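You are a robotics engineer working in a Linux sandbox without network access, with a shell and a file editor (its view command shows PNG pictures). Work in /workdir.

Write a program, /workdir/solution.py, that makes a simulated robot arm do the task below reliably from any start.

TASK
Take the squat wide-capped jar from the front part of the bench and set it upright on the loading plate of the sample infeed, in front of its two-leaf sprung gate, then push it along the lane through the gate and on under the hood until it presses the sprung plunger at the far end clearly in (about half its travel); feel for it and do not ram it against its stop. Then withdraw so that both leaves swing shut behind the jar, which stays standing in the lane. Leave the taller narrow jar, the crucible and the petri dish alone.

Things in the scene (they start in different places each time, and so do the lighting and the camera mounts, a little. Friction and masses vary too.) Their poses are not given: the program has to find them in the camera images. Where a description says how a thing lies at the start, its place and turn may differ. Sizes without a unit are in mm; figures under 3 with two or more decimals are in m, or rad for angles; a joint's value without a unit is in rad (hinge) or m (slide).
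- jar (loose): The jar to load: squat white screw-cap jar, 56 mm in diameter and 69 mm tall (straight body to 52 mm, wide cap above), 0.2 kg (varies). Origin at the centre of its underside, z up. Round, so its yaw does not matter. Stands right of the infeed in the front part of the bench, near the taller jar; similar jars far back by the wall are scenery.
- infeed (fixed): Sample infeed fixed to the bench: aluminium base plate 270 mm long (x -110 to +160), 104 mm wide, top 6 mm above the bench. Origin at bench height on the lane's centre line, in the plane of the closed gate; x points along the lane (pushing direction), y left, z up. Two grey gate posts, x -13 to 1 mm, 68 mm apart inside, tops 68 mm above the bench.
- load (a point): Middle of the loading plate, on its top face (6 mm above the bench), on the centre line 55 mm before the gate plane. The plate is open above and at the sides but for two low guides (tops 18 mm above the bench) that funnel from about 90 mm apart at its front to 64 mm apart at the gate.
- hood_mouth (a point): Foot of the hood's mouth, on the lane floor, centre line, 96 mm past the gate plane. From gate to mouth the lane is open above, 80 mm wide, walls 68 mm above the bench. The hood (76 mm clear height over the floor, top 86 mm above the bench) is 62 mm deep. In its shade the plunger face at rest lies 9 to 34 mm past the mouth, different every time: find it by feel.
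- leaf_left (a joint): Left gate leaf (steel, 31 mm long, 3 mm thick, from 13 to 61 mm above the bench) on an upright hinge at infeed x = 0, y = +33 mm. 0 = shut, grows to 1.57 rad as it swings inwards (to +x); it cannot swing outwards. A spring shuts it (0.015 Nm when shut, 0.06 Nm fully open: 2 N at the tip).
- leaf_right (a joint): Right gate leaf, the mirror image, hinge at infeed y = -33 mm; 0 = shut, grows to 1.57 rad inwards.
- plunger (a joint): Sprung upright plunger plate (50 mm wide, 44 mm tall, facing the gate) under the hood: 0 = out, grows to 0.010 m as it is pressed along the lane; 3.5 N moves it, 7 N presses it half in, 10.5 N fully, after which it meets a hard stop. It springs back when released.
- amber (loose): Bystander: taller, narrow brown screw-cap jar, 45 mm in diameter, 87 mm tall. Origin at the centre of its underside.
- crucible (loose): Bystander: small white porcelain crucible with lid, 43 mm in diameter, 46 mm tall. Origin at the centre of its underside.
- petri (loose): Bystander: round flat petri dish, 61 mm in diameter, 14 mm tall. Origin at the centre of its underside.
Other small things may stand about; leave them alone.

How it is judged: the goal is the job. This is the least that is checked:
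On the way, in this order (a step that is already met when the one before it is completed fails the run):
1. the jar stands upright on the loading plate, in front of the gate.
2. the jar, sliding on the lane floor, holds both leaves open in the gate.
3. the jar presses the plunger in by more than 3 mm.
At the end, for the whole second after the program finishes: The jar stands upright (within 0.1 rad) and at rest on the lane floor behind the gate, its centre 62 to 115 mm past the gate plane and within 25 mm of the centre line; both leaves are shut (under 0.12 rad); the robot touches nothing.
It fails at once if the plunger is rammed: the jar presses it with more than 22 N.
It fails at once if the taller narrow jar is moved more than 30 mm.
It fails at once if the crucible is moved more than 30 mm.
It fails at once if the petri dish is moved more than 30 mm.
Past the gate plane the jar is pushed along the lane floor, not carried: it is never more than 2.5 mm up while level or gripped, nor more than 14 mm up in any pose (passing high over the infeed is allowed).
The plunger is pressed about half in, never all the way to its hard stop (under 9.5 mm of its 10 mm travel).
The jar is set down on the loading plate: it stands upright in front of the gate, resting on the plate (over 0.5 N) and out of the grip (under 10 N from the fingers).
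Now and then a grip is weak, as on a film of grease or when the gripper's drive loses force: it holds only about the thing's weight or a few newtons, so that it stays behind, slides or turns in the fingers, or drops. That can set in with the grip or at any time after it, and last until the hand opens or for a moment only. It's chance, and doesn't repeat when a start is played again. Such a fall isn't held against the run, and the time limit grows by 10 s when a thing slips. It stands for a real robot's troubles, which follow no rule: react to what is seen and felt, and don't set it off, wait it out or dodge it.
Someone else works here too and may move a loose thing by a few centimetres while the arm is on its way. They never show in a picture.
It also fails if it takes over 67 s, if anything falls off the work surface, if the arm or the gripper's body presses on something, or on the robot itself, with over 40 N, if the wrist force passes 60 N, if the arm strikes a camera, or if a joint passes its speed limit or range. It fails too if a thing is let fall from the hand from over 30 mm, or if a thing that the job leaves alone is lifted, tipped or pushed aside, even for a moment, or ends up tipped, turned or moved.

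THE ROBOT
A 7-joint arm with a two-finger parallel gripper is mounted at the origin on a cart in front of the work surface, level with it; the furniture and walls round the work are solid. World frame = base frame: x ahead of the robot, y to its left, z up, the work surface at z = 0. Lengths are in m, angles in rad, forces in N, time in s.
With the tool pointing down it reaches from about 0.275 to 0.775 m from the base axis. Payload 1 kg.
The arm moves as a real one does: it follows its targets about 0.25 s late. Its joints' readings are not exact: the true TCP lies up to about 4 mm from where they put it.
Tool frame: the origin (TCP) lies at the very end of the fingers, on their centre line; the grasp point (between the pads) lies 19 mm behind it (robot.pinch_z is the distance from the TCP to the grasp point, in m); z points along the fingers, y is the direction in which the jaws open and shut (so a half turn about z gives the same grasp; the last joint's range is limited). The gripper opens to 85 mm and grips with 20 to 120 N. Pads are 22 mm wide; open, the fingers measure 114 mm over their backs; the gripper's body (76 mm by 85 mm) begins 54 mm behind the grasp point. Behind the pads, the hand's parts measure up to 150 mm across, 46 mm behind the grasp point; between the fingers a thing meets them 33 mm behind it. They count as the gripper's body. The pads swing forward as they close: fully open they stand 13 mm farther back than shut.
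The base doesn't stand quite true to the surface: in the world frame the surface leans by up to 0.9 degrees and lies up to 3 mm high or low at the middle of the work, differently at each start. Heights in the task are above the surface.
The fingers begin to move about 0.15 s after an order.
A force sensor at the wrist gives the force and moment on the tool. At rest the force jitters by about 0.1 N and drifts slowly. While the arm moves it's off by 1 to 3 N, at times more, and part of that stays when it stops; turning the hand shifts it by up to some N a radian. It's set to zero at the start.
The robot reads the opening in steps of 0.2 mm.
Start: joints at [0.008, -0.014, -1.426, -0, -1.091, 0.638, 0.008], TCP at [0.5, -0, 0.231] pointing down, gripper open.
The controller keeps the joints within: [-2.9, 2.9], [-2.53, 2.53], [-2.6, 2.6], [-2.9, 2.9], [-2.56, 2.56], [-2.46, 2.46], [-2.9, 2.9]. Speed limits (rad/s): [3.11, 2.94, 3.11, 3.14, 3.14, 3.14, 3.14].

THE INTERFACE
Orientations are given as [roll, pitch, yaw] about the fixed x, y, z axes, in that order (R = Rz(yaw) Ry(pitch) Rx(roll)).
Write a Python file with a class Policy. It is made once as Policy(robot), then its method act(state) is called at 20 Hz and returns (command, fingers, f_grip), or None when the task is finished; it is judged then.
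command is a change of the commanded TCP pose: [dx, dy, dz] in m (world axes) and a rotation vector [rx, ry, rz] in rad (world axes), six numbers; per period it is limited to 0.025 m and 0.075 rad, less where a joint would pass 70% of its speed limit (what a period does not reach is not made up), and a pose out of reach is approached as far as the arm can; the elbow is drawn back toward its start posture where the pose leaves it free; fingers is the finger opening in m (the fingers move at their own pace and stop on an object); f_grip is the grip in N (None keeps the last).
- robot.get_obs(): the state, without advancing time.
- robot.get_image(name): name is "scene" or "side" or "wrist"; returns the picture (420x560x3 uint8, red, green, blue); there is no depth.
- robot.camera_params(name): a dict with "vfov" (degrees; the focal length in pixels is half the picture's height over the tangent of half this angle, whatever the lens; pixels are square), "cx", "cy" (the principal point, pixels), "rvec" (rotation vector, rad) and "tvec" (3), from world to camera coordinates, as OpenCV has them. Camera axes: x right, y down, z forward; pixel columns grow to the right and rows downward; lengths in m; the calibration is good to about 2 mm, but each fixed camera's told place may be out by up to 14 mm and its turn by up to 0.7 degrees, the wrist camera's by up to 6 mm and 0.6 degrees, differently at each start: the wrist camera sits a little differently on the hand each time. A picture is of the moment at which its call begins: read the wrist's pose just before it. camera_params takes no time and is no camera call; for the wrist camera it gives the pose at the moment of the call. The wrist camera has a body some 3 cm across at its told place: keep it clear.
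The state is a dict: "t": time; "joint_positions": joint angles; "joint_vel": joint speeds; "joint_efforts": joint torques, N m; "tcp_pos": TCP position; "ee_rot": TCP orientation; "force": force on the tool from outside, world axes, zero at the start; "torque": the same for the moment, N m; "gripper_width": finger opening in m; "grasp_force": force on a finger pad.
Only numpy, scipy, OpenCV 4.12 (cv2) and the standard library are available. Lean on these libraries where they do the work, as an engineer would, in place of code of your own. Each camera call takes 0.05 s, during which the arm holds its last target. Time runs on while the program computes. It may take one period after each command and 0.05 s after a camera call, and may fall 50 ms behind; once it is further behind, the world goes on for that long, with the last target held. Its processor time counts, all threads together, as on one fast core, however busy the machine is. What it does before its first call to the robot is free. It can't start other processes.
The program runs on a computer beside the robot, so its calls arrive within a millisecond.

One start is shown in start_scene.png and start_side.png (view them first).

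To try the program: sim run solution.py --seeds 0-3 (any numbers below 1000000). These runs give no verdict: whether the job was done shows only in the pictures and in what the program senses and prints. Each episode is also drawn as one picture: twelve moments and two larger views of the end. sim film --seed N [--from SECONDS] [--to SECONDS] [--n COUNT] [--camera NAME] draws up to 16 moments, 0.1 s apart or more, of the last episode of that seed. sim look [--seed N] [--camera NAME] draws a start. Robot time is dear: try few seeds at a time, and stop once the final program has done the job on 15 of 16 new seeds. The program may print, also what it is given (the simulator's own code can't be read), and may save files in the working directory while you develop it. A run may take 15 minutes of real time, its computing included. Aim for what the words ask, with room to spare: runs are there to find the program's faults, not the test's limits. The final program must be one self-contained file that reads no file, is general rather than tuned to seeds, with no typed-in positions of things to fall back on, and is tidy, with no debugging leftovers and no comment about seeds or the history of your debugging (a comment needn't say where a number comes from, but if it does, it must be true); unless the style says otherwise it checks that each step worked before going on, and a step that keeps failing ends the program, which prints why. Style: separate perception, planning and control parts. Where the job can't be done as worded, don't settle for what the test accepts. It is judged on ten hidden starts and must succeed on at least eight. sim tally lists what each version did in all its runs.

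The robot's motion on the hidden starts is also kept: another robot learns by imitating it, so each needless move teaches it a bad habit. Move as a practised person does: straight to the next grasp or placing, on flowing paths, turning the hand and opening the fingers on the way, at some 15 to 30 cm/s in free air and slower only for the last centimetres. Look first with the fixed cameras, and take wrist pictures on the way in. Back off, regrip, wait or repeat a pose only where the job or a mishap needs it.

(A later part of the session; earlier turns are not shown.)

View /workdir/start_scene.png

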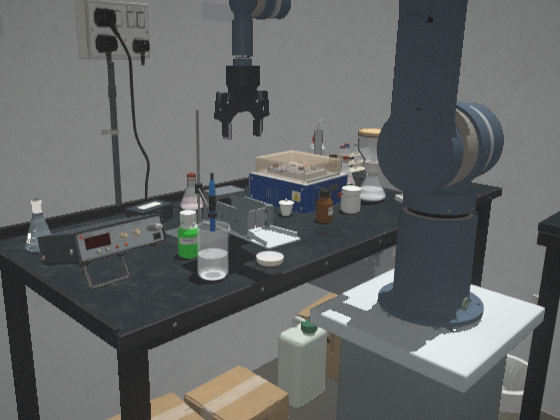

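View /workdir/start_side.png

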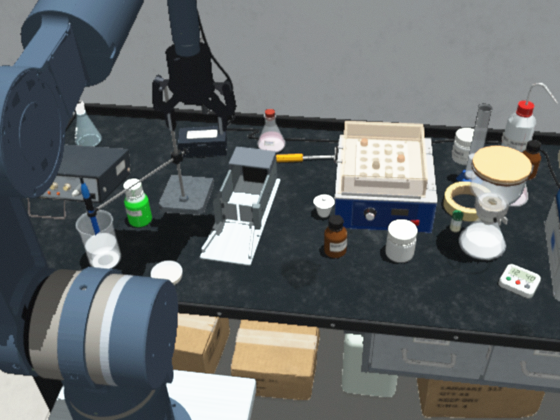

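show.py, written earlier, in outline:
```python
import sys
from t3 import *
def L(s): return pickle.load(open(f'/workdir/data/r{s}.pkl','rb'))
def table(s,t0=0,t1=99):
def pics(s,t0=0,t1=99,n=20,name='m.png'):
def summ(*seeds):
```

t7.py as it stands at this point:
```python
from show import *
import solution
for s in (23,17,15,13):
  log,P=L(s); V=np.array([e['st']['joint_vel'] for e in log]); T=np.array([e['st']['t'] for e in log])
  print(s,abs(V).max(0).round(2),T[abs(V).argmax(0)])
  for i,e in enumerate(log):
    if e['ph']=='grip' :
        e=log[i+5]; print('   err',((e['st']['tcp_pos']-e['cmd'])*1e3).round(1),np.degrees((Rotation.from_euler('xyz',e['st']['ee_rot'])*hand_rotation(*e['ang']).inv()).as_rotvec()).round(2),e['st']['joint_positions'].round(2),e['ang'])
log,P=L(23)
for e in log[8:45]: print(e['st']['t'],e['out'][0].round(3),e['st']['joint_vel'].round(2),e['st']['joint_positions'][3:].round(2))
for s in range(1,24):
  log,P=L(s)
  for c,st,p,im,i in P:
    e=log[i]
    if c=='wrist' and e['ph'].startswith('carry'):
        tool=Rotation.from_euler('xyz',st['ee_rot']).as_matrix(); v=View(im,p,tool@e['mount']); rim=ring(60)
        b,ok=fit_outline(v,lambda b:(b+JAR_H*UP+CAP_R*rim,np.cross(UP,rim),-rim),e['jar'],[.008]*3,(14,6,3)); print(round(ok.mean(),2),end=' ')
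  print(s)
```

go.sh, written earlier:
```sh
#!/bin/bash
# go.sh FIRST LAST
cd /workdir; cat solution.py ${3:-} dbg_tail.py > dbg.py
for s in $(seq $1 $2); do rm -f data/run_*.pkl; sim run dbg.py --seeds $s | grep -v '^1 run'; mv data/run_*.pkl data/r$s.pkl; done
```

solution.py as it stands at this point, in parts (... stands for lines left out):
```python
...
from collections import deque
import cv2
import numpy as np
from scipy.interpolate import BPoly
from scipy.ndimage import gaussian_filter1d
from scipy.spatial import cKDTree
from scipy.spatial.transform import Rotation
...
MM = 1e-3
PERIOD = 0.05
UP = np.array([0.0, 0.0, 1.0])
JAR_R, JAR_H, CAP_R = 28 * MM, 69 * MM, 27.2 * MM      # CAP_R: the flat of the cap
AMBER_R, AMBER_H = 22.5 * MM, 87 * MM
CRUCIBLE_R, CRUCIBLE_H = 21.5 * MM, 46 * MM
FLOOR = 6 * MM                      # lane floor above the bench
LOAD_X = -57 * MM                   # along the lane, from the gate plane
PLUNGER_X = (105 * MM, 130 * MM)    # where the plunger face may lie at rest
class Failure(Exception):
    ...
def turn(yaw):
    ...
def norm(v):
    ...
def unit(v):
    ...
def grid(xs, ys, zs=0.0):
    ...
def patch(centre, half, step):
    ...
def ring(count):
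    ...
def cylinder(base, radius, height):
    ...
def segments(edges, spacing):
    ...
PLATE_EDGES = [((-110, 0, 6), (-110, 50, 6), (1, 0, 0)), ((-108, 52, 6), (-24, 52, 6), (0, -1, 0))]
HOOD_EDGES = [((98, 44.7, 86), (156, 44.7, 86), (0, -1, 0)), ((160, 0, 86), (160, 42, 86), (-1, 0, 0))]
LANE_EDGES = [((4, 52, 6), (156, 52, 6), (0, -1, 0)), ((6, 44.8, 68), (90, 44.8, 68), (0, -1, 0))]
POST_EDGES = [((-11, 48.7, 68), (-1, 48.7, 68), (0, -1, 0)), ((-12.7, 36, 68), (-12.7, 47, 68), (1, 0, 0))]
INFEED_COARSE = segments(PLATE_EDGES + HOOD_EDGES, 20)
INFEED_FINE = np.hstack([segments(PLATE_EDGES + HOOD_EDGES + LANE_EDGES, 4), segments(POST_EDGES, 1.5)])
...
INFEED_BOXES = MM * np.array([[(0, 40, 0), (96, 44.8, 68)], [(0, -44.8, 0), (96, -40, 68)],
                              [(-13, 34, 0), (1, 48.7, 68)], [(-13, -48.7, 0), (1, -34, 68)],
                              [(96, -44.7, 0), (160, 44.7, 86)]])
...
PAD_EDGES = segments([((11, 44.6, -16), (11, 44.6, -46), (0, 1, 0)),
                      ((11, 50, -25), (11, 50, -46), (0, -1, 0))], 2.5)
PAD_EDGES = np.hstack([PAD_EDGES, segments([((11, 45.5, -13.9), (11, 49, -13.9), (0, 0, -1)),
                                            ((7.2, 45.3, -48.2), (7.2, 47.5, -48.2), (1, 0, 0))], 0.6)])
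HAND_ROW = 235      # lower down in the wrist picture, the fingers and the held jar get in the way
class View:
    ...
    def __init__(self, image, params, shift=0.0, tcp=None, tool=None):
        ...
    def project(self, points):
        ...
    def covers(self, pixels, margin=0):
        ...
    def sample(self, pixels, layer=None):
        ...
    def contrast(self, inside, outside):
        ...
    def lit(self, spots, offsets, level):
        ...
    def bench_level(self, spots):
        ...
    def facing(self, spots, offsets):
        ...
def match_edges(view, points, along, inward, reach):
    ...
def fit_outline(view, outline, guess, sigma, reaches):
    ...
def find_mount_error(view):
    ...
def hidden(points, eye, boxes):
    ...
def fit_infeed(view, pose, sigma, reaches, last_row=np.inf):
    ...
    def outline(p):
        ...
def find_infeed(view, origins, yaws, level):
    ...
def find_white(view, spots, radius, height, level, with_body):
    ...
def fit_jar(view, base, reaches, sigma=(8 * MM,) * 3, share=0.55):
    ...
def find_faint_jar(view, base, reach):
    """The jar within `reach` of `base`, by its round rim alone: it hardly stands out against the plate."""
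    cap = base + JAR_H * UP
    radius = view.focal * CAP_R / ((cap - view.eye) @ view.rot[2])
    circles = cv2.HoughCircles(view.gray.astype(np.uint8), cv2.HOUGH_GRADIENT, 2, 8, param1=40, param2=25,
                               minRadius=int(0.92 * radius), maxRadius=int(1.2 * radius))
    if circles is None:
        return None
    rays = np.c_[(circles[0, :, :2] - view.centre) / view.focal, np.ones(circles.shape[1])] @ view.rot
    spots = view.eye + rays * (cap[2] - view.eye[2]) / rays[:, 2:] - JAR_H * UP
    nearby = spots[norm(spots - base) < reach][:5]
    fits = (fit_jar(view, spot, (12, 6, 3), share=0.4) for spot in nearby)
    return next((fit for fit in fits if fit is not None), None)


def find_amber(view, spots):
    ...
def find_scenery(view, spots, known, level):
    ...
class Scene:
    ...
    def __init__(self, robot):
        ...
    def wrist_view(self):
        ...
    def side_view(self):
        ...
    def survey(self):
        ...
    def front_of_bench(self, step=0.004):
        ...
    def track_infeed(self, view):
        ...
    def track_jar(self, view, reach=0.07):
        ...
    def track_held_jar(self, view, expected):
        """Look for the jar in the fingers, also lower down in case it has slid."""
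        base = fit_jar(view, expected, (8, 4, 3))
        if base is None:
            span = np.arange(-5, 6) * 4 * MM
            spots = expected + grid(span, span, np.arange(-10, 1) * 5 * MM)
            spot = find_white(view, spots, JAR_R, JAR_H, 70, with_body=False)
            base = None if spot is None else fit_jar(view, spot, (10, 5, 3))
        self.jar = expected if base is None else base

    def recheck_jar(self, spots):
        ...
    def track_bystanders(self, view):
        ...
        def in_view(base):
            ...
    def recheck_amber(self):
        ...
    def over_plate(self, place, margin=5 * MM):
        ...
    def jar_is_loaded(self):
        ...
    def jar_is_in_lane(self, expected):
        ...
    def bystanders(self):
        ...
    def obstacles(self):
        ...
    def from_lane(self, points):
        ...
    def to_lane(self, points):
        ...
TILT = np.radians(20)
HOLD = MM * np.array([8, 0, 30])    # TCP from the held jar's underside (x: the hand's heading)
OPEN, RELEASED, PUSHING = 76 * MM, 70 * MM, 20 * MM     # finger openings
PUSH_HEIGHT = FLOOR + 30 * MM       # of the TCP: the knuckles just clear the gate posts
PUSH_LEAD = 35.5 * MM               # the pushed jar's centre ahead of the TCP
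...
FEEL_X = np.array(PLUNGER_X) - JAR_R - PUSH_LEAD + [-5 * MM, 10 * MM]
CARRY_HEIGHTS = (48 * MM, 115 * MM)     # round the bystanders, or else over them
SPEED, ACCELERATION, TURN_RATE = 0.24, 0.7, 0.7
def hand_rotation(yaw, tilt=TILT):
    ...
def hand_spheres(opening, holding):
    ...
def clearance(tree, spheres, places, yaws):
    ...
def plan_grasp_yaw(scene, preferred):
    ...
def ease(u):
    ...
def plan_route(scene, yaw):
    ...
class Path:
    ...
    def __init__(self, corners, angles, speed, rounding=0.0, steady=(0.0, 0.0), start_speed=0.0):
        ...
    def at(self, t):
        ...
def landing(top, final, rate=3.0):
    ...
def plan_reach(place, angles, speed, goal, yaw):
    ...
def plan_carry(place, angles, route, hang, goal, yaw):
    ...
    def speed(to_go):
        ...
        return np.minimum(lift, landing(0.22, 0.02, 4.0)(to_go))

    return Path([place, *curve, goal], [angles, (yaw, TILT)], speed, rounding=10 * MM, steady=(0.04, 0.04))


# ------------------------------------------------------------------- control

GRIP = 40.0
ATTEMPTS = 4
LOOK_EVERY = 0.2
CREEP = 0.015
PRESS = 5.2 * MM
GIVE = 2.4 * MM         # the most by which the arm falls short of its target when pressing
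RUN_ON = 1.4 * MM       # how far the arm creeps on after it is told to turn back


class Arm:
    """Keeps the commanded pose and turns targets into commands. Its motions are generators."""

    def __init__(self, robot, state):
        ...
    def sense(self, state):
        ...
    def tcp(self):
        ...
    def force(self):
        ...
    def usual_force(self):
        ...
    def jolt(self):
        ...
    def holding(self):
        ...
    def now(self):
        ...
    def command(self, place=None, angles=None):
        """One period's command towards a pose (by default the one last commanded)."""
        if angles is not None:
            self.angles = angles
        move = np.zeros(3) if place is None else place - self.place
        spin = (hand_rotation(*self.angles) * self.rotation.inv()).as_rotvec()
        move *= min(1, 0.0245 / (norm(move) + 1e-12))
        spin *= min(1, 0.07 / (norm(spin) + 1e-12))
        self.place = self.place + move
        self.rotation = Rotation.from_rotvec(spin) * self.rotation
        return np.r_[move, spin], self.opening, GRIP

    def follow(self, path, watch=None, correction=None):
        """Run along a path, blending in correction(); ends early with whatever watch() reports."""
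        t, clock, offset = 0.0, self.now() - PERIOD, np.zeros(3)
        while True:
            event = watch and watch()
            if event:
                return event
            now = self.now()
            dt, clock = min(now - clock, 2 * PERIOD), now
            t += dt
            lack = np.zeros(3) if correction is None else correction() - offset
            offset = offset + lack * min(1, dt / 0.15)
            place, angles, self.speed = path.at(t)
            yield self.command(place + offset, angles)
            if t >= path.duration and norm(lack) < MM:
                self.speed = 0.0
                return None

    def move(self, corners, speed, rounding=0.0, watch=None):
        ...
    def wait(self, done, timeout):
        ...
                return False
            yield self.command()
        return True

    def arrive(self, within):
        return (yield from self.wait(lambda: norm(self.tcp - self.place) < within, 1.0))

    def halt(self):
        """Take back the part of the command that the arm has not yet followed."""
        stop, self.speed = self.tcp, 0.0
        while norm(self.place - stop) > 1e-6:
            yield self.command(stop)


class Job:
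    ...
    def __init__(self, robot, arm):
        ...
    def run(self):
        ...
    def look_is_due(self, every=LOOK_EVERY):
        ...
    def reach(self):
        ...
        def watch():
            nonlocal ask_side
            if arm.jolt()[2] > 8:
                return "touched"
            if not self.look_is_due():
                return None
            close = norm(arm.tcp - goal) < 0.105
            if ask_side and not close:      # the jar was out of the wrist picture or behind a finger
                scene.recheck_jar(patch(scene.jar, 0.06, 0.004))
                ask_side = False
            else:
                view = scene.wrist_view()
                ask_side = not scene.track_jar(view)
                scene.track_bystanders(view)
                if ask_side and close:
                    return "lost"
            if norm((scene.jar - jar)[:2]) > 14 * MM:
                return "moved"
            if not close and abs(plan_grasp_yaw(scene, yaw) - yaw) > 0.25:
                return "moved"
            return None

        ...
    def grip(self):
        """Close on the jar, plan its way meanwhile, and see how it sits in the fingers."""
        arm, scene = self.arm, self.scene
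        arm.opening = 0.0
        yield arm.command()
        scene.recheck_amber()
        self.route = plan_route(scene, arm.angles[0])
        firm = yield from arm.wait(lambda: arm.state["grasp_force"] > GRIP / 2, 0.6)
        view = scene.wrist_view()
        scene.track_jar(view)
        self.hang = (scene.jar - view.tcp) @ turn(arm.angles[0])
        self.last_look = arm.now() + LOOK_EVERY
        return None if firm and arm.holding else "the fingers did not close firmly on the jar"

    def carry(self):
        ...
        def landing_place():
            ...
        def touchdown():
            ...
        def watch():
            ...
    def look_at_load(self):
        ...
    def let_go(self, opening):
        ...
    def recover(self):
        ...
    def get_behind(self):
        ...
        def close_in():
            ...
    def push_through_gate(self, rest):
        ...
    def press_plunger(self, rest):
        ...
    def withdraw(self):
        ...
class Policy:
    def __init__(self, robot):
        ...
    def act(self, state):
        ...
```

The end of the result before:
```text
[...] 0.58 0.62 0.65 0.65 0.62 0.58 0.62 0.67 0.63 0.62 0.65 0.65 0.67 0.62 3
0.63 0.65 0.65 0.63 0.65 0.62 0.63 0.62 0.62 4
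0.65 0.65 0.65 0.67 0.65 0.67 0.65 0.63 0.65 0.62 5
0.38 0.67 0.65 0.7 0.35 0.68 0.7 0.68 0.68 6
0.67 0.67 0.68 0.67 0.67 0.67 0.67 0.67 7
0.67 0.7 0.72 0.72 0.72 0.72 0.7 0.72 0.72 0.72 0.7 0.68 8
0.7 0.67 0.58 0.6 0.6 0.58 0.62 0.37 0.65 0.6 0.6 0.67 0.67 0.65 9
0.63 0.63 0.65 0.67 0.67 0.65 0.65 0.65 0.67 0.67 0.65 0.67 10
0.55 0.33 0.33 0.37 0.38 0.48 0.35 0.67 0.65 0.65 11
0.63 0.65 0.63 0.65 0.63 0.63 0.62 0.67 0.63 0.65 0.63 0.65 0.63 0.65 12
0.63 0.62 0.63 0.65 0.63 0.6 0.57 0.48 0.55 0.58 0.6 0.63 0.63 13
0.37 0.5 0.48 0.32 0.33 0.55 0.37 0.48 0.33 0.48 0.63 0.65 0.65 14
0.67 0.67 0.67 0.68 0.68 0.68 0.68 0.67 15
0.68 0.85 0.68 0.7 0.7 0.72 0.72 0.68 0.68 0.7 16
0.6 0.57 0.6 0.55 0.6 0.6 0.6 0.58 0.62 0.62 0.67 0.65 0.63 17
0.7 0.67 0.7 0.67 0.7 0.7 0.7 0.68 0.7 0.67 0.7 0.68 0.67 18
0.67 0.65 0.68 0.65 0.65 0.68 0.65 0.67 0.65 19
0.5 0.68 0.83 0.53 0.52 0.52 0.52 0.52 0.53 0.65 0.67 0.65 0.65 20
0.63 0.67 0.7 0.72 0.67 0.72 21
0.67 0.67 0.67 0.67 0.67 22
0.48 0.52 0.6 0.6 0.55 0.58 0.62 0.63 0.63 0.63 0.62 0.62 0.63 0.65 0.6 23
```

```bash
cd /workdir; python3 - <<'E'
s=open('solution.py').read()
def rep(a,b):
    global s
    assert s.count(a)==1,(s.count(a),a); s=s.replace(a,b)
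rep('''        move *= min(1, 0.0245 / (norm(move) + 1e-12))
        spin *= min(1, 0.07 / (norm(spin) + 1e-12))
''','''        # The last joint has to make the hand's turn and undo the base's swing as well.
        swing = np.cross(self.place, move)[2] / np.sum(self.place[:2] ** 2)
        excess = max(1, norm(move) / 0.0245, norm(spin) / 0.07, abs(spin[2] - swing) / 0.075)
        move, spin = move / excess, spin / excess
''')
rep('''if t >= path.duration and norm(lack) < MM:''','''if t >= path.duration and norm(lack) < MM and norm(place + offset - self.place) < 1e-6:''')
rep('''    def halt(self):''','''    def take_stock(self):
        """At rest: if the controller has cut a command short, go on from where the hand really is."""
        if norm((self.tcp - self.place)[:2]) > 3 * MM:
            self.place, self.rotation = self.tcp, Rotation.from_euler("xyz", self.state["ee_rot"])

    def halt(self):''')
rep('''        view = scene.wrist_view()
        scene.track_jar(view)
        self.hang''','''        arm.take_stock()
        view = scene.wrist_view()
        scene.track_held_jar(view, np.r_[(view.tcp - turn(arm.angles[0]) @ HOLD)[:2], scene.jar[2]])
        self.hang''')
rep("base = fit_jar(view, expected, (8, 4, 3))","base = fit_jar(view, expected, (6, 4, 3), share=0.45)")
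rep("fit_jar(view, spot, (10, 5, 3))\n        self.jar","fit_jar(view, spot, (10, 5, 3), share=0.5)\n        self.jar")
rep("share=0.4) for spot","share=0.45) for spot")
open('solution.py','w').write(s)
E
cat > t8.py <<'E'
from show import *
for s in list(range(1,21)):
  log,P=L(s); hang=None; H=[]; fails=0; sc=Scene(None)
  for c,st,p,im,i in P:
    e=log[i]
    if c=='wrist' and e['ph'].startswith('carry'):
        tool=Rotation.from_euler('xyz',st['ee_rot']).as_matrix(); v=View(im,p,tool@e['mount']); hd=turn(np.arctan2(tool[1,0],tool[0,0]))
        if hang is None: hang=np.array([-.008,0,-.0325])
        ex=st['tcp_pos']+hd@hang; sc.track_held_jar(v,ex); fails+=sc.jar is ex; hang=(sc.jar-st['tcp_pos'])@hd; H.append(hang*1e3)
  H=np.array(H); print(s,fails,len(H),H[0].round(1),abs(H-H[0]).max(0).round(1))
E
python3 t8.py; cat solution.py | sed -n '/^class Scene/,$p'
```

```text
1 0 13 [ -8.4   0.2 -32.5] [0.5 0.5 0.7]
2 0 10 [ -8.8   0.1 -31.7] [0.3 0.4 0.3]
3 0 14 [ -8.4   0.2 -32.2] [0.3 0.5 0.2]
4 0 9 [ -8.7   0.3 -32.4] [0.8 0.4 3. ]
5 0 10 [ -8.7  -0.1 -32.2] [0.4 0.4 0.3]
6 0 9 [ -8.7   0.2 -32.7] [0.4 0.4 0.2]
7 0 8 [ -8.5   0.3 -32.2] [0.4 0.4 0.4]
8 0 12 [ -8.6   0.  -32.3] [0.4 0.5 2.6]
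9 0 14 [ -8.7   0.1 -31.8] [0.4 0.5 0.4]
10 0 12 [ -8.6   0.2 -32.4] [0.4 0.5 0.6]
11 0 10 [ -8.6   0.2 -31.1] [0.2 0.5 0.3]
12 0 14 [ -8.6   0.1 -32.2] [0.3 0.4 0.2]
13 0 13 [ -8.8   0.2 -32.3] [0.3 0.4 0.4]
14 0 13 [ -8.6   0.2 -32.4] [0.3 0.5 0.4]
15 0 8 [ -8.4  -0.  -31.4] [0.3 0.5 0.2]
16 0 10 [ -8.7  -0.  -32.1] [0.3 0.3 5.8]
17 0 13 [ -8.1  -0.  -32.1] [0.5 0.4 0.4]
18 0 13 [ -8.7   0.  -31.5] [0.3 0.5 0.2]
19 0 9 [ -9.   -0.2 -31.3] [0.5 0.4 0.3]
20 3 13 [ -8.6   0.2 -32.1] [ 1.7  1.1 15.6]
class Scene:
    """What the cameras have told so far. Places are those of the things' undersides."""

    def __init__(self, robot):
        self.robot = robot
        self.mount_error = np.zeros(3)
        self.side_error = np.zeros(3)
        self.light = None       # grey level in the side picture that is clearly above the bench's
        self.infeed = self.jar = self.amber = self.crucible = self.scenery = None
        self.jar_in_side = None     # where the side camera, which is less exact, last put the jar

    def wrist_view(self):
        state = self.robot.get_obs()
        params = self.robot.camera_params("wrist")
        tool = Rotation.from_euler("xyz", state["ee_rot"]).as_matrix()
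        return View(self.robot.get_image("wrist"), params, tool @ self.mount_error,
                    np.array(state["tcp_pos"]), tool)

    def side_view(self):
        return View(self.robot.get_image("side"), self.robot.camera_params("side"), self.side_error)

    def survey(self):
        """Find everything with the side camera, and tie it to the wrist camera by the infeed."""
        side, wrist = self.side_view(), self.wrist_view()
        self.mount_error = find_mount_error(wrist)
        wrist.eye += wrist.tool @ self.mount_error
        bench = grid(np.arange(0.3, 0.7, 0.008), np.arange(-0.4, 0.3, 0.008))
        self.light = 1.5 * side.bench_level(bench)
        rough = find_infeed(side, bench, np.arange(-0.6, 0.61, 0.1), self.light)
        if rough is None:
            raise Failure("the side camera does not show the infeed")
        near = patch(rough[:3] * [1, 1, 0], 0.042, 0.006)
        self.infeed = find_infeed(wrist, near, rough[3:], 0)
        if self.infeed is None:
            self.infeed = rough
        self.side_error = self.infeed[:3] - rough[:3]
        side.eye += self.side_error

        front = self.front_of_bench()
        self.jar = self.jar_in_side = find_white(side, front, JAR_R, JAR_H, self.light, with_body=True)
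        if self.jar is None:
            raise Failure("the side camera does not show the jar")
        self.amber = find_amber(side, front)
        others = front[norm(front - self.jar) > JAR_R + CRUCIBLE_R]
        self.crucible = find_white(side, others, CRUCIBLE_R, CRUCIBLE_H, self.light, with_body=False)
        infeed = self.from_lane(MM * np.vstack([grid([-110, 160], [-52, 52], [0, 18]),
                                                grid([-13, 160], [-49, 49], 86)]))
        known = [cylinder(self.jar, JAR_R, JAR_H), infeed] + self.bystanders()
        self.scenery = find_scenery(side, self.front_of_bench(0.01), known, 1.5 * self.light)

    def front_of_bench(self, step=0.004):
        """Spots right of the infeed, from the bench's front to about as far back as the hood."""
        x, y, z, _ = self.infeed
        return grid(np.arange(0.3, x + 0.12, step), np.arange(-0.66, y - 0.05, step), z)

    def track_infeed(self, view):
        pose = fit_infeed(view, self.infeed, [0.5 * MM, 2 * MM, 2 * MM, 0.005], (18, 8, 3), HAND_ROW)
        if pose is not None:
            self.infeed = pose

    def track_jar(self, view, reach=0.07):
        """Look for the standing jar within `reach` of where it was; True if it is seen."""
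        base = fit_jar(view, self.jar, (8, 4, 3))
        if base is None:
            spots = patch(self.jar, reach, 0.004)
            spot = find_white(view, spots, JAR_R, JAR_H, 70, with_body=False)
            base = None if spot is None else fit_jar(view, spot, (12, 6, 3))
        if base is None and self.over_plate(self.jar, margin=reach / 3):
            base = find_faint_jar(view, self.jar, reach)
        if base is None or not -0.015 < base[2] - self.infeed[2] < 0.025:
            return False
        self.jar = base
        return True

    def track_held_jar(self, view, expected):
        """Look for the jar in the fingers, also lower down in case it has slid."""
        base = fit_jar(view, expected, (6, 4, 3), share=0.45)
        if base is None:
            span = np.arange(-5, 6) * 4 * MM
            spots = expected + grid(span, span, np.arange(-10, 1) * 5 * MM)
            spot = find_white(view, spots, JAR_R, JAR_H, 70, with_body=False)
            base = None if spot is None else fit_jar(view, spot, (10, 5, 3), share=0.5)
        self.jar = expected if base is None else base

    def recheck_jar(self, spots):
        """See with the side camera whether the jar has gone to another of the spots; True if it is seen."""
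        spot = find_white(self.side_view(), spots, JAR_R, JAR_H, self.light, with_body=True)
        if spot is None:
            return False
        if min(norm((spot - known)[:2]) for known in (self.jar, self.jar_in_side)) > 12 * MM:
            self.jar = spot
        self.jar_in_side = spot
        return True

    def track_bystanders(self, view):
        """Follow the brown jar and the crucible while they are in full view, clear of the fingers."""
        def in_view(base):
            pixels = view.project(cylinder(base, AMBER_R, 0.05))
            return view.covers(pixels).all() and pixels[:, 1].max() < 0.78 * view.gray.shape[0]

        if self.amber is not None:
            spot = find_amber(view, patch(self.amber, 0.06, 0.003))
            if spot is not None and in_view(spot):
                self.amber = spot
        if self.crucible is not None:
            spots = patch(self.crucible, 0.06, 0.004)
            spots = spots[norm((spots - self.jar)[:, :2]) > JAR_R + CRUCIBLE_R]
            spot = find_white(view, spots, CRUCIBLE_R, CRUCIBLE_H, 70, with_body=False)
            if spot is not None and in_view(spot):
                self.crucible = spot

    def recheck_amber(self):
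        """See with the side camera whether the brown jar has been moved since the hand passed it."""
        if self.amber is not None:
            spot = find_amber(self.side_view(), patch(self.amber, 0.06, 0.004))
            if spot is not None and norm(spot - self.amber) > 20 * MM:
                self.amber = spot

    def over_plate(self, place, margin=5 * MM):
        """Whether a jar below this place would come within `margin` of the infeed's plate."""
        x, y, _ = self.to_lane(place)
        return x > -110 * MM - JAR_R - margin and abs(y) < 52 * MM + JAR_R + margin

    def jar_is_loaded(self):
        x, y, z = self.to_lane(self.jar)
        return -85 * MM < x < -30 * MM and abs(y) < 9 * MM and abs(z - FLOOR) < 8 * MM

    def jar_is_in_lane(self, expected):
        """Whether the cap shows beside the hood at its upright height, beyond the leaves' sweep."""
        base = fit_jar(self.wrist_view(), expected, (10, 5, 3), [4 * MM, 4 * MM, 0.2 * MM], share=0.15)
        if base is not None:
            self.jar = base
        return base is not None and self.to_lane(base)[0] > 62 * MM

    def bystanders(self):
        things = (self.amber, AMBER_R, AMBER_H), (self.crucible, CRUCIBLE_R, CRUCIBLE_H)
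        return [cylinder(*thing) for thing in things if thing[0] is not None]

    def obstacles(self):
        """Points on everything that the hand and the carried jar must stay clear of."""
        boxes = [grid(*(np.linspace(a, b, int((b - a) / 0.01) + 2) for a, b in box.T)) for box in INFEED_BOXES]
        return np.vstack([self.scenery, self.from_lane(np.vstack(boxes))] + self.bystanders())

    def from_lane(self, points):
        return np.asarray(points, float) @ turn(self.infeed[3]).T + self.infeed[:3]

    def to_lane(self, points):
        return (points - self.infeed[:3]) @ turn(self.infeed[3])


# ------------------------------------------------------------------ planning

# The fingers point 20 degrees forward of straight down all through the job, so that
# when pushing, their tips meet the jar low down before the knuckles meet its cap.
TILT = np.radians(20)
HOLD = MM * np.array([8, 0, 30])    # TCP from the held jar's underside (x: the hand's heading)
OPEN, RELEASED, PUSHING = 76 * MM, 70 * MM, 20 * MM     # finger openings
PUSH_HEIGHT = FLOOR + 30 * MM       # of the TCP: the knuckles just clear the gate posts
PUSH_LEAD = 35.5 * MM               # the pushed jar's centre ahead of the TCP
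# The stretch of the lane in which the TCP may come to feel the plunger, with margins.
FEEL_X = np.array(PLUNGER_X) - JAR_R - PUSH_LEAD + [-5 * MM, 10 * MM]
CARRY_HEIGHTS = (48 * MM, 115 * MM)     # round the bystanders, or else over them
SPEED, ACCELERATION, TURN_RATE = 0.24, 0.7, 0.7


def hand_rotation(yaw, tilt=TILT):
    return Rotation.from_euler("xyz", [np.pi, -tilt, yaw])


def hand_spheres(opening, holding):
    """Spheres covering the hand (and the jar it holds), from the jar's underside, for yaw 0."""
    half = opening / MM / 2
    side = [(0, half + 3, -18, 12), (0, half + 4, -36, 12), (0, half + 16, -60, 18), (0, 52, -85, 20)]
    balls = MM * np.array(side + [(x, -y, z, r) for x, y, z, r in side]
                          + [(0, 0, -115, 52), (0, 0, -170, 50), (72, -11, -142, 24)])
    balls[:, :3] = HOLD + hand_rotation(0).apply(balls[:, :3])
    jar = [(0, 0, z * MM, JAR_R) for z in (4, 28, 55)]
    return np.vstack([balls, jar]) if holding else balls


def clearance(tree, spheres, places, yaws):
    """Gap between the obstacles and the spheres, for places (... x N x 3) at N yaws."""
    offsets = np.array([spheres[:, :3] @ turn(yaw).T for yaw in yaws])
    gaps = [tree.query(places + offsets[:, k], distance_upper_bound=radius + 0.03)[0] - radius
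            for k, radius in enumerate(spheres[:, 3])]
    return np.minimum(np.min(gaps, axis=0), 0.03)


def plan_grasp_yaw(scene, preferred):
    """The heading nearest the preferred one at which the open hand has room round the jar."""
    yaws = preferred + np.arange(-15, 16) * 0.1
    yaws = yaws[(yaws > -1.7) & (yaws < 1.0)]
    gap = clearance(cKDTree(scene.obstacles()), hand_spheres(OPEN, False), scene.jar, yaws)
    best = np.argmax(np.minimum(gap, 0.016) - 0.008 * np.abs(yaws - preferred))
    if gap[best] < -3 * MM:
        raise Failure("there is no room for the fingers round the jar")
    return yaws[best]


def ease(u):
    u = np.clip(u, 0, 1)
    return u * u * (3 - 2 * u)


def plan_route(scene, yaw):
    """The shortest roomy curve for the jar, from above where it stands to above the loading plate."""
    start, goal = scene.jar, scene.from_lane([LOAD_X, 0, 0])
    across = np.cross(UP, unit(goal - start))
    bulges = np.arange(-5, 6) * 0.03
    controls = np.array([[start, start + k * (goal - start) + a * across,
                          goal - k * (goal - start) + b * across, goal]
                         for k in (0.05, 0.33) for a in bulges for b in bulges if a * b >= 0])
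    bezier = BPoly(controls.transpose(1, 0, 2)[:, None], [0, 1])
    u = np.linspace(0, 1, 60)
    curves = bezier(u).transpose(1, 0, 2)
    lengths = norm(np.diff(curves, axis=1)).sum(axis=1)
    yaws = yaw + (scene.infeed[3] - yaw) * ease(u)
    tree, spheres = cKDTree(scene.obstacles()), hand_spheres(2 * JAR_R, True)
    for height in CARRY_HEIGHTS:
        gap = clearance(tree, spheres, curves[:, 2::4] + height * UP, yaws[2::4])
        best = np.argmin(lengths + 12 * np.maximum(0.018 - gap.min(axis=1), 0))
        if gap[best].min() > 8 * MM:
            break
    return curves[best] + height * UP


class Path:
    """A timed path through corners, rounded off, with the hand turning on the way.

    `speed` gives the speed limit for the distance still to go. The hand's (yaw, tilt) goes
    from angles[0] to angles[1], and holds still for the first and last `steady` distances.
    """

    def __init__(self, corners, angles, speed, rounding=0.0, steady=(0.0, 0.0), start_speed=0.0):
        corners = np.array(corners)
        marks = np.r_[0, np.cumsum(norm(np.diff(corners, axis=0)) + 1e-9)]
        s, ds = np.linspace(0, marks[-1], max(int(marks[-1] / MM), 4), retstep=True)
        points = np.stack([np.interp(s, marks, c) for c in corners.T], axis=1)
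        if rounding:
            pad = len(s) - 1
            padded = np.pad(points, ((pad, pad), (0, 0)), "reflect", reflect_type="odd")
            points = gaussian_filter1d(padded, min(rounding / ds, pad / 4), axis=0)[pad:-pad]
        first, last = np.minimum(steady, s[-1] / 3)
        share = ease((s - first) / (s[-1] - first - last))[:, None]
        angles = np.add(angles[0], share * np.subtract(angles[1], angles[0]))

        steps = np.maximum(norm(np.diff(points, axis=0)), 1e-9)
        stride = np.r_[steps, steps[-1]]
        bend = norm(np.gradient(unit(np.gradient(points, axis=0)), axis=0)) / stride
        twist = norm(np.gradient(angles, axis=0)) / stride
        v = np.minimum(np.sqrt(ACCELERATION / (bend + 1e-9)), TURN_RATE / (twist + 1e-9))
        v = np.minimum(v, speed(s[-1] - s))
        v[0], v[-1] = min(v[0], start_speed), 0.0
        gain = 2 * ACCELERATION * np.r_[0, np.cumsum(steps)]
        v2 = np.minimum.accumulate(v ** 2 - gain) + gain
        v2 = np.minimum.accumulate((v2 + gain)[::-1])[::-1] - gain
        self.speeds = np.sqrt(np.maximum(v2, 1e-10))
        self.times = np.r_[0, np.cumsum(2 * steps / (self.speeds[1:] + self.speeds[:-1]))]
        self.poses = np.hstack([points, angles])
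        self.duration = self.times[-1]

    def at(self, t):
        """Place, (yaw, tilt) and speed at a time."""
        pose = np.array([np.interp(t, self.times, column) for column in self.poses.T])
        return pose[:3], pose[3:], np.interp(t, self.times, self.speeds)


def landing(top, final, rate=3.0):
    """Speed limit that eases from `top` down to `final` at the end of a path."""
    return lambda to_go: np.minimum(top, final + rate * to_go)


def plan_reach(place, angles, speed, goal, yaw):
    """From the hand's present pose, over whatever stands about, and straight down to the grasp."""
    gap = norm((goal - place)[:2])
    clear = goal[2] + 0.065
    above = clear + np.interp(gap, [0.03, 0.2], [0.01, 0.055])
    corners = [place, np.r_[goal[:2], above], goal]
    if place[2] < clear and gap < 7 * MM and abs(yaw - angles[0]) < 0.15:
        del corners[1]
    elif place[2] < clear:
        corners.insert(1, np.r_[place[:2], above])
    return Path(corners, [angles, (yaw, TILT)],
< truncated lines 304-379 >
...2)
        excess = max(1, norm(move) / 0.0245, norm(spin) / 0.07, abs(spin[2] - swing) / 0.075)
        move, spin = move / excess, spin / excess
        self.place = self.place + move
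        self.rotation = Rotation.from_rotvec(spin) * self.rotation
        return np.r_[move, spin], self.opening, GRIP

    def follow(self, path, watch=None, correction=None):
        """Run along a path, blending in correction(); ends early with whatever watch() reports."""
        t, clock, offset = 0.0, self.now() - PERIOD, np.zeros(3)
        while True:
            event = watch and watch()
            if event:
                return event
            now = self.now()
            dt, clock = min(now - clock, 2 * PERIOD), now
            t += dt
            lack = np.zeros(3) if correction is None else correction() - offset
            offset = offset + lack * min(1, dt / 0.15)
            place, angles, self.speed = path.at(t)
            yield self.command(place + offset, angles)
            if t >= path.duration and norm(lack) < MM and norm(place + offset - self.place) < 1e-6:
                self.speed = 0.0
                return None

    def move(self, corners, speed, rounding=0.0, watch=None):
        """Go through the corners without turning the hand."""
        path = Path([self.place, *corners], [self.angles] * 2, speed, rounding)
        return (yield from self.follow(path, watch))

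    def wait(self, done, timeout):
        """Hold still until done(); False if the time runs out first."""
        self.speed, end = 0.0, self.now() + timeout
        while not done():
            if self.now() > end:
                return False
            yield self.command()
        return True

    def arrive(self, within):
        return (yield from self.wait(lambda: norm(self.tcp - self.place) < within, 1.0))

    def take_stock(self):
        """At rest: if the controller has cut a command short, go on from where the hand really is."""
        if norm((self.tcp - self.place)[:2]) > 3 * MM:
            self.place, self.rotation = self.tcp, Rotation.from_euler("xyz", self.state["ee_rot"])

    def halt(self):
        """Take back the part of the command that the arm has not yet followed."""
        stop, self.speed = self.tcp, 0.0
        while norm(self.place - stop) > 1e-6:
            yield self.command(stop)


class Job:
    """The steps of the task. Those that can be tried again return their trouble, if any."""

    def __init__(self, robot, arm):
        self.arm, self.scene = arm, Scene(robot)
        self.last_look = 0.0
        self.hang = None        # the held jar's underside from the TCP, in the hand's heading
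        self.route = None

    def run(self):
        self.scene.survey()
        self.last_look = self.arm.now() + LOOK_EVERY
        for _ in range(ATTEMPTS):
            trouble = (yield from self.reach()) or (yield from self.grip()) or (yield from self.carry())
            if trouble:
                print(f"Mishap: {trouble}")
                yield from self.recover()
            else:
                yield from self.let_go(RELEASED)
            if self.scene.jar_is_loaded() and (yield from self.get_behind()):
                break
        else:
            raise Failure(f"the jar did not get onto the loading plate in {ATTEMPTS} tries")
        rest = self.arm.usual_force()
        yield from self.push_through_gate(rest)
        trouble = yield from self.press_plunger(rest)
        expected = yield from self.withdraw()
        if trouble:
            raise Failure(trouble)
        if not self.scene.jar_is_in_lane(expected):
            raise Failure("the jar is not seen standing behind the gate")

    def look_is_due(self, every=LOOK_EVERY):
        now = self.arm.now()
        if now < self.last_look + every - 0.01:
            return False
        self.last_look = now
        return True

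    def reach(self):
        """Bring the open hand down round the jar, following it if it is moved meanwhile."""
        arm, scene = self.arm, self.scene
        arm.opening = OPEN
        yaw = scene.infeed[3] if self.hang is None else arm.angles[0]
        ask_side = False

        def watch():
            nonlocal ask_side
            if arm.jolt()[2] > 8:
                return "touched"
            if not self.look_is_due():
                return None
            close = norm(arm.tcp - goal) < 0.105
            if ask_side and not close:      # the jar was out of the wrist picture or behind a finger
                scene.recheck_jar(patch(scene.jar, 0.06, 0.004))
                ask_side = False
            else:
                view = scene.wrist_view()
                ask_side = not scene.track_jar(view)
                scene.track_bystanders(view)
                if ask_side and close:
                    return "lost"
            if norm((scene.jar - jar)[:2]) > 14 * MM:
                return "moved"
            if not close and abs(plan_grasp_yaw(scene, yaw) - yaw) > 0.25:
                return "moved"
            return None

        for _ in range(3 * ATTEMPTS):
            jar, yaw = scene.jar, plan_grasp_yaw(scene, yaw)
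            goal = jar + turn(yaw) @ HOLD
            path = plan_reach(arm.place, arm.angles, arm.speed, goal, yaw)
            event = yield from arm.follow(path, watch, lambda: scene.jar - jar)
            if event is None:
                yield from arm.arrive(9 * MM)
                return None
            if event != "moved" or arm.place[2] < jar[2] + 0.1:
                yield from arm.halt()
            if event == "touched":
                return "the fingers touched something on the way down"
            if event == "lost":
                return "the jar is not where it was seen"
        raise Failure("the jar does not stay in one place")

    def grip(self):
        """Close on the jar, plan its way meanwhile, and see how it sits in the fingers."""
        arm, scene = self.arm, self.scene
        arm.opening = 0.0
        yield arm.command()
        scene.recheck_amber()
        self.route = plan_route(scene, arm.angles[0])
        firm = yield from arm.wait(lambda: arm.state["grasp_force"] > GRIP / 2, 0.6)
        arm.take_stock()
        view = scene.wrist_view()
        scene.track_held_jar(view, np.r_[(view.tcp - turn(arm.angles[0]) @ HOLD)[:2], scene.jar[2]])
        self.hang = (scene.jar - view.tcp) @ turn(arm.angles[0])
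        self.last_look = arm.now() + LOOK_EVERY
        return None if firm and arm.holding else "the fingers did not close firmly on the jar"

    def carry(self):
        """Lift the jar, take it to the loading plate and lower it until it is felt to stand."""
        arm, scene = self.arm, self.scene
        start, ground, first_hang = arm.tcp, scene.jar[2], self.hang

        def landing_place():
            return scene.from_lane(np.array([LOAD_X, 0, FLOOR]) - self.hang)

        def touchdown():
            lowering = arm.place[2] < arm.tcp[2] - MM and norm(arm.tcp - landing_place()) < 12 * MM
            return "down" if lowering and arm.jolt()[2] > 3 else None

        def watch():
            if not arm.holding:
                return "dropped"
            if norm(arm.force) > 25:
                return "blocked"
            if arm.state["grasp_force"] < GRIP / 2 and norm(arm.place - start) < 25 * MM:
                return "left behind"
            lifting = 4 * MM < norm(arm.tcp - start) < 25 * MM
            if norm(arm.place - landing_place()) > 3 * MM and self.look_is_due(0.1 if lifting else LOOK_EVERY):
                self.look_at_load()
                slid = norm(self.hang - first_hang)
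                if slid > 6 * MM and scene.jar[2] < ground + 5 * MM and not scene.over_plate(scene.jar):
                    return "left behind"
                if slid > 15 * MM and not scene.over_plate(arm.place):
                    return "sliding"
            return touchdown()

        goal = landing_place()
        path = plan_carry(arm.place, arm.angles, self.route, self.hang, goal, scene.infeed[3])
        event = yield from arm.follow(path, watch, lambda: landing_place() - goal)
        if event is None:
            event = yield from arm.move([arm.place - 8 * MM * UP], landing(0.01, 0.01), watch=touchdown)
        if event == "left behind":
            arm.opening = OPEN      # before the pads ride off the cap, which could knock the jar over
        if event in ("down", "blocked", "left behind"):
            yield from arm.halt()
        if event in ("down", None):
            scene.jar = arm.tcp + turn(arm.angles[0]) @ self.hang
        return {"down": None,
                "dropped": "the jar slipped out of the fingers",
                "blocked": "the jar or the hand ran into something",
                "left behind": "the grip is too weak to lift the jar",
                "sliding": "the jar is sliding in the fingers",
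                None: "the jar was not felt to stand"}[event]

    def look_at_load(self):
        """See how the jar sits in the fingers, and where the gate is."""
        scene = self.scene
        view = scene.wrist_view()
        heading = turn(np.arctan2(view.tool[1, 0], view.tool[0, 0]))
        scene.track_held_jar(view, view.tcp + heading @ self.hang)
        self.hang = (scene.jar - view.tcp) @ heading
        if self.arm.pace < 0.13:        # any faster, the infeed is too blurred
            scene.track_infeed(view)

    def let_go(self, opening):
        """Open the fingers, and use the still moment for a sharp look at the gate."""
        arm, scene = self.arm, self.scene
        arm.opening = opening
        yield arm.command()
        if arm.pace < 0.05:
            scene.track_infeed(scene.wrist_view())
        if not (yield from arm.wait(lambda: arm.state["gripper_width"] > 2 * JAR_R + 2 * MM, 1.5)):
            raise Failure("the fingers do not open")

    def recover(self):
        """After a mishap: put the jar down if it is still held, let go, and find it again."""
        arm, scene = self.arm, self.scene
        bench = scene.infeed[2]
        if arm.holding and scene.jar[2] > bench + FLOOR:
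            yield from arm.arrive(10 * MM)
            yield from arm.move([np.r_[arm.place[:2], bench + HOLD[2]]], landing(0.04, 0.02),
                                watch=lambda: arm.jolt()[2] > 3 or not arm.holding)
            yield from arm.halt()
        yield from self.let_go(OPEN)
        scene.jar = np.r_[scene.jar[:2], bench]
        if scene.track_jar(scene.wrist_view(), 0.1):
            return
        yield from arm.move([np.r_[arm.place[:2], bench + 0.15]], landing(SPEED, 0.1))
        yield from arm.arrive(15 * MM)
        if not scene.track_jar(scene.wrist_view(), 0.16) and not scene.recheck_jar(scene.front_of_bench()):
            raise Failure("the jar is not seen standing upright anywhere")

    def get_behind(self):
        """Draw the fingers back behind the jar, closing them to a pusher; True if it stands well."""
        arm, scene = self.arm, self.scene
        x, y, _ = scene.to_lane(scene.jar)

        def close_in():
            behind = x - scene.to_lane(arm.tcp)[0] - 4 * MM
            chord = 2 * np.sqrt(max((RELEASED / 2) ** 2 - max(behind, 0) ** 2, 0))
            arm.opening = chord if behind < JAR_R else PUSHING

        goal = scene.from_lane([x - PUSH_LEAD - 10 * MM, y, PUSH_HEIGHT])
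        path = Path([arm.place, np.r_[goal[:2], arm.place[2]], goal], [arm.angles, (scene.infeed[3], TILT)],
                    landing(0.15, 0.06), rounding=4 * MM)
        yield from arm.follow(path, close_in)
        scene.track_jar(scene.wrist_view())
        if not (yield from arm.wait(lambda: close_in() or arm.state["gripper_width"] < 55 * MM, 1.5)):
            raise Failure("the fingers do not close behind the jar")
        return scene.jar_is_loaded()

    def push_through_gate(self, rest):
        """Push the jar along the lane, slowing to a creep short of the nearest the plunger can be."""
        arm, scene = self.arm, self.scene
        arm.opening = PUSHING
        corners = scene.from_lane([[x, 0, PUSH_HEIGHT] for x in (-70 * MM, FEEL_X[0] + MM)])
        if (yield from arm.move(corners, landing(0.1, CREEP), rounding=5 * MM,
                                watch=lambda: norm(arm.force - rest) > 20)):
            yield from arm.halt()
            raise Failure("the jar jammed in the gate")

    def press_plunger(self, rest):
        """Creep on until the plunger is felt, and press it half in from there.

        Its preload comes as a step in the force, backwards and, through the fingertips' friction,
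        upwards. Should the leaves mask the step by slipping off the fingers, its spring still tells.
        """
        arm, scene = self.arm, self.scene
        ahead = turn(scene.infeed[3])[:, 0]
        contact, before, deadline = None, rest, arm.now() + 6
        while True:
            x = scene.to_lane(arm.tcp)[0]
            load = (rest - arm.force) @ ahead
            if contact is not None and load < 7 and (arm.force - before) @ (UP - ahead) < 2:
                contact = None      # it did not last, so it was not the plunger
            if contact is None and x > FEEL_X[0]:
                before = arm.usual_force()
                if arm.jolt() @ (UP - ahead) > 4:
                    contact = x
                elif load > 7:
                    contact = x - 3 * MM
            if contact is not None and x > contact + PRESS - RUN_ON:
                return None
            if load > 16 or arm.now() > deadline:
                yield from arm.halt()
                return "the plunger was not felt" if contact is None else "the plunger does not give"
            target = FEEL_X[1] if contact is None else contact + PRESS + GIVE
            yield arm.command(arm.place + ahead * min(CREEP * PERIOD, target - scene.to_lane(arm.place)[0]))

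    def withdraw(self):
        """Ease off the plunger, so that it does not fling the jar back, and rise out of the lane.

        Returns where the jar should now stand.
        """
        arm, scene = self.arm, self.scene
        x, rise = scene.to_lane(arm.place)[0], 70 * MM
        corners = scene.from_lane([[x - 14 * MM, 0, PUSH_HEIGHT], [x - 26 * MM, 0, PUSH_HEIGHT + rise]])
        yield from arm.move(corners, lambda to_go: np.clip(0.03 + 8 * (rise + 4 * MM - to_go), 0.03, 0.2),
                            rounding=3 * MM)
        yield from arm.arrive(10 * MM)
        return scene.from_lane([x + PUSH_LEAD - PRESS - GIVE, 0, FLOOR])


class Policy:
    def __init__(self, robot):
        self.robot = robot
        self.arm = self.job = self.steps = None

    def act(self, state):
        if self.arm is None:
            self.arm = Arm(self.robot, state)
            self.job = Job(self.robot, self.arm)
            self.steps = self.job.run()
        self.arm.sense(state)
        try:
            return next(self.steps, None)
        except Failure as failure:
            print(f"Stopped: {failure}")
            return None
```

```bash
cd /workdir; python3 - <<'E'
s=open('solution.py').read()
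def rep(a,b):
    global s
    assert s.count(a)==1,(s.count(a),a); s=s.replace(a,b)
def between(a,b,new):
    global s
    i=s.index(a); j=s.index(b,i); s=s[:i]+new+s[j:]
rep("            self.infeed = rough\n",'            raise Failure("the wrist camera does not show the infeed")\n')
rep('''        if event == "left behind":
            arm.opening = OPEN      # before the pads ride off the cap, which could knock the jar over
        if event in ("down", "blocked", "left behind"):
''','''        if event in ("left behind", "dropped"):
            arm.opening = OPEN      # pads snapping shut off the cap could knock the jar over
        if event not in ("sliding", None):
''')
rep("arm.jolt()[2] > 3 or not arm.holding","arm.jolt()[2] > 5 or not arm.holding")
between('        trouble = yield from self.press_plunger(rest)','    def look_is_due','''        contact = yield from self.press_plunger(rest)
        farthest = yield from self.withdraw()
        if contact is None:
            raise Failure("the plunger was not felt")
        if not 3.5 * MM < farthest - contact < 8 * MM:
            raise Failure(f"the plunger went in by {(farthest - contact) / MM:.1f} mm, not about half its travel")
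        if not self.scene.jar_is_in_lane(self.scene.from_lane([contact + PUSH_LEAD, 0, FLOOR])):
            raise Failure("the jar is not seen standing behind the gate")
        x, y, _ = self.scene.to_lane(self.scene.jar) / MM
        print(f"Done: plunger pressed {(farthest - contact) / MM:.1f} mm; "
              f"the jar stands {x:.0f} mm past the gate, {abs(y):.0f} mm off the centre line")

''')
rep('''                return None
            if load > 16 or arm.now() > deadline:
                yield from arm.halt()
                return "the plunger was not felt" if contact is None else "the plunger does not give"
''','''                return contact
            if load > 16 or arm.now() > deadline:
                yield from arm.halt()
                return contact
''')
rep('''its spring still tells.
''','''its spring still tells.
        Returns how far along the lane the TCP was when it was met, or None.
''')
between('''        Returns where the jar should now stand.''','class Policy','''        Returns how far along the lane the TCP got before it turned back.
        """
        arm, scene = self.arm, self.scene
        x, rise, trace = scene.to_lane(arm.place)[0], 70 * MM, []
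        corners = scene.from_lane([[x - 14 * MM, 0, PUSH_HEIGHT], [x - 26 * MM, 0, PUSH_HEIGHT + rise]])
        yield from arm.move(corners, lambda to_go: np.clip(0.03 + 8 * (rise + 4 * MM - to_go), 0.03, 0.2),
                            rounding=3 * MM, watch=lambda: trace.append(scene.to_lane(arm.tcp)[0]))
        if not (yield from arm.arrive(6 * MM)):
            raise Failure("the hand does not come free of the lane")
        return max(trace)


''')
rep("for the last few periods" if "for the last few periods" in s else "GRIP = 40.0\n","GRIP = 40.0             # N\n")
rep("LOOK_EVERY = 0.2\nCREEP = 0.015\nPRESS = 5.2 * MM\n","LOOK_EVERY = 0.2        # s between pictures on the way\nCREEP = 0.015           # m/s while feeling for the plunger\nPRESS = 5.2 * MM        # about half the plunger's travel\n")
rep("    def __init__(self, robot):\n        self.robot = robot\n        self.arm = self.job",'    """Runs the job, one command each period."""\n\n    def __init__(self, robot):\n        self.robot = robot\n        self.arm = self.job')
open('solution.py','w').write(s)
E
awk 'length>118' solution.py; ./go.sh 23 23; ./go.sh 16 16; python3 show.py summ 23 16; python3 t7.py | head -2; python3 show.py table 16 9.3 13 | cut -c1-100 | tail -42; python3 - <<'E'
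import sys; sys.path.insert(0,'/workdir')
from show import *
for s in range(1,24):
    log,P=L(s); g=[(e['st']['t'],round(e['st']['grasp_force'])) for e in log if e['ph'].startswith('carry') and e['st']['grasp_force']<35]
    if g: print(s,g[:3],g[-1])
E
```

```text
seed 23: ran (14.25 s)
  peaks (forces smoothed over 0.04 s; joint_speed as a share of its limit): {'wrist_N': 10.52, 'joint_speed': 0.35}; upsets: ['jar was moved 27 mm at 1.3 s']
  printed:
    Done: plunger pressed 5.4 mm; the jar stands 93 mm past the gate, 2 mm off the centre line
seed 23 drawn, picture: /workdir/pics/film_54_23.png
seed 16: ran (11.9 s)
  peaks (forces smoothed over 0.04 s; joint_speed as a share of its limit): {'wrist_N': 8.68, 'joint_speed': 0.22}; upsets: ['jar was moved 20 mm at 0.9 s']
  printed:
    Done: plunger pressed 5.5 mm; the jar stands 80 mm past the gate, 0 mm off the centre line
seed 16 drawn, picture: /workdir/pics/film_55_16.png
seed 23 reach@0.00 grip@2.95 carry@3.30 let_go@6.75 get_behind@6.95 push_through_gate@7.75 press_plunger@9.65 withdraw@11.65 @12.90
   jar jump 1.5 [0.024 0.016 0.   ] tcp-jar [0.048 0.165 0.186]
   jar jump 1.7 [-0.0123  0.0004  0.0045] tcp-jar [0.014 0.106 0.178]
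   side err [-11.9 -15.8  -1.3] amber [7.5 1.5] infeed drift [ 0.6  0.4  0.5 -2.6] yaw 0.18 hang [ -8.7   0.  -32.8] cpu 0.055
   down: dz -0.8 Fz 4.0 placed [-55.8  -1.1   4.7] contact x 58.6 depth 5.1 F [-7.9 -0.1  7.1] end jar [93.5 -1.9  6. ]
seed 16 reach@0.00 grip@2.40 carry@2.75 let_go@5.35 get_behind@5.55 push_through_gate@6.35 press_plunger@8.25 withdraw@9.30 @10.55
   jar jump 0.9 [ 0.019  -0.0054 -0.0016] tcp-jar [0.052 0.147 0.203]
   side err [-14.1   4.4  -1.4] amber [0. 0.] infeed drift [ 0.7  0.7  0.8 -2. ] yaw 0.02 hang [ -9.    0.  -32.4] cpu 0.046
   down: dz -0.4 Fz 8.8 placed [-54.8  -1.4   4.5] contact x 45.1 depth 5.5 F [-7.9 -0.1  3.7] end jar [79.6  0.3  5.9]
23 [0.8  0.62 0.53 0.38 0.23 0.3  1.11] [5.25 4.45 4.45 2.1  7.45 4.65 2.05]
   err [ 0.5 -0.2  2.1] [-0.03 -0.1   0.01] [-0.96  0.13 -1.76  0.35 -0.86  0.26 -1.27] [0.1773 0.3491]
 9.30 withdraw/move/fo c  52.0    0.0   36.0 p  49.1    0.0   36.3 F  -7.0   -0.0    3.1 w20.0 g  3 
 9.35 withdraw/move/fo c  50.7    0.0   36.0 p  49.7    0.0   36.3 F  -7.6   -0.1    3.7 w20.0 g  3 
 9.40 withdraw/move/fo c  49.2    0.0   36.0 p  50.2    0.0   36.3 F  -7.8   -0.1    3.4 w20.0 g  3 
 9.45 withdraw/move/fo c  47.7    0.0   36.0 p  50.5    0.1   36.3 F  -7.8   -0.0    4.0 w20.0 g  3 
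 9.50 withdraw/move/fo c  46.2    0.0   36.0 p  50.6    0.0   36.3 F  -8.0   -0.1    3.8 w20.0 g  3 
 9.55 withdraw/move/fo c  44.7    0.0   36.0 p  50.6    0.0   36.3 F  -7.9   -0.1    3.7 w20.0 g  3 
 9.60 withdraw/move/fo c  43.2    0.0   36.1 p  50.6    0.0   36.3 F  -8.1   -0.1    3.8 w20.0 g  3 
 9.65 withdraw/move/fo c  41.7    0.0   36.3 p  50.6    0.1   36.3 F  -7.3   -0.1    3.4 w20.0 g  3 
 9.70 withdraw/move/fo c  39.9   -0.0   37.1 p  50.2    0.1   36.3 F  -6.3   -0.1    3.0 w20.0 g  3 
 9.75 withdraw/move/fo c  38.3   -0.0   39.5 p  49.4    0.3   36.3 F  -5.3   -0.3    2.3 w20.0 g  2 
 9.80 withdraw/move/fo c  37.3   -0.0   44.1 p  48.4    0.5   36.4 F  -4.5   -0.3    1.7 w20.0 g  2 
 9.85 withdraw/move/fo c  36.2   -0.0   50.4 p  47.0    0.8   36.5 F  -3.4   -1.0    0.7 w20.0 g  2 
 9.90 withdraw/move/fo c  34.9   -0.0   58.4 p  45.1    1.2   37.1 F  -2.4   -0.8   -0.5 w20.0 g  1 
 9.95 withdraw/move/fo c  33.2   -0.0   68.0 p  43.8    1.1   38.8 F   0.7    0.6   -0.2 w20.0 g  0 
10.00 withdraw/move/fo c  31.5   -0.0   77.8 p  42.4    0.9   41.8 F  -0.2    0.4   -1.0 w20.0 g  0 
10.05 withdraw/move/fo c  30.0   -0.0   86.8 p  41.3    0.6   46.3 F   0.8   -0.7   -1.6 w20.0 g  0 
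10.10 withdraw/move/fo c  28.8   -0.0   94.1 p  39.8    0.4   52.0 F   0.9   -0.5   -0.7 w20.0 g  0 
10.15 withdraw/move/fo c  27.8   -0.0   99.6 p  37.3    0.5   58.2 F   0.9    0.6   -0.4 w20.0 g  0 
10.20 withdraw/move/fo c  27.2   -0.0  103.4 p  34.7    0.8   64.6 F  -0.2    0.2   -0.7 w20.0 g  0 
10.25 withdraw/move/fo c  26.8   -0.0  105.3 p  32.3    1.0   71.3 F  -0.4   -0.8   -1.7 w20.0 g  0 
10.30 withdraw/move/fo c  26.7   -0.0  106.0 p  30.8    1.1   78.4 F  -0.5   -0.6   -0.0 w20.0 g  0 
10.35 withdraw/arrive/ c  26.7   -0.0  106.0 p  30.3    0.9   85.6 F  -0.4    0.5   -0.1 w20.0 g  0 
10.40 withdraw/arrive/ c  26.7   -0.0  106.0 p  30.2    0.4   92.0 F  -0.9    0.1   -0.7 w20.0 g  0 
10.45 withdraw/arrive/ c  26.7   -0.0  106.0 p  30.0    0.1   96.9 F   0.1    0.4    0.8 w20.0 g  0 
10.50 withdraw/arrive/ c  26.7   -0.0  106.0 p  29.6   -0.0  100.3 F  -0.1   -0.2    0.5 w20.0 g  0 
10.55                  c  26.7   -0.0  106.0 p  29.0    0.0  102.2 F  -0.2   -0.3    0.4 w20.0 g  0 
4 [(4.1, 25), (4.15, 19)] (4.15, 19)
8 [(3.6, 33), (3.65, 6), (3.7, 4)] (3.8, 3)
19 [(3.4, 32), (3.45, 31), (3.55, 31)] (5.8, 31)
20 [(2.9, 0), (3.0, 0), (3.05, 0)] (3.55, 0)
22 [(3.45, 0)] (3.45, 0)
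```

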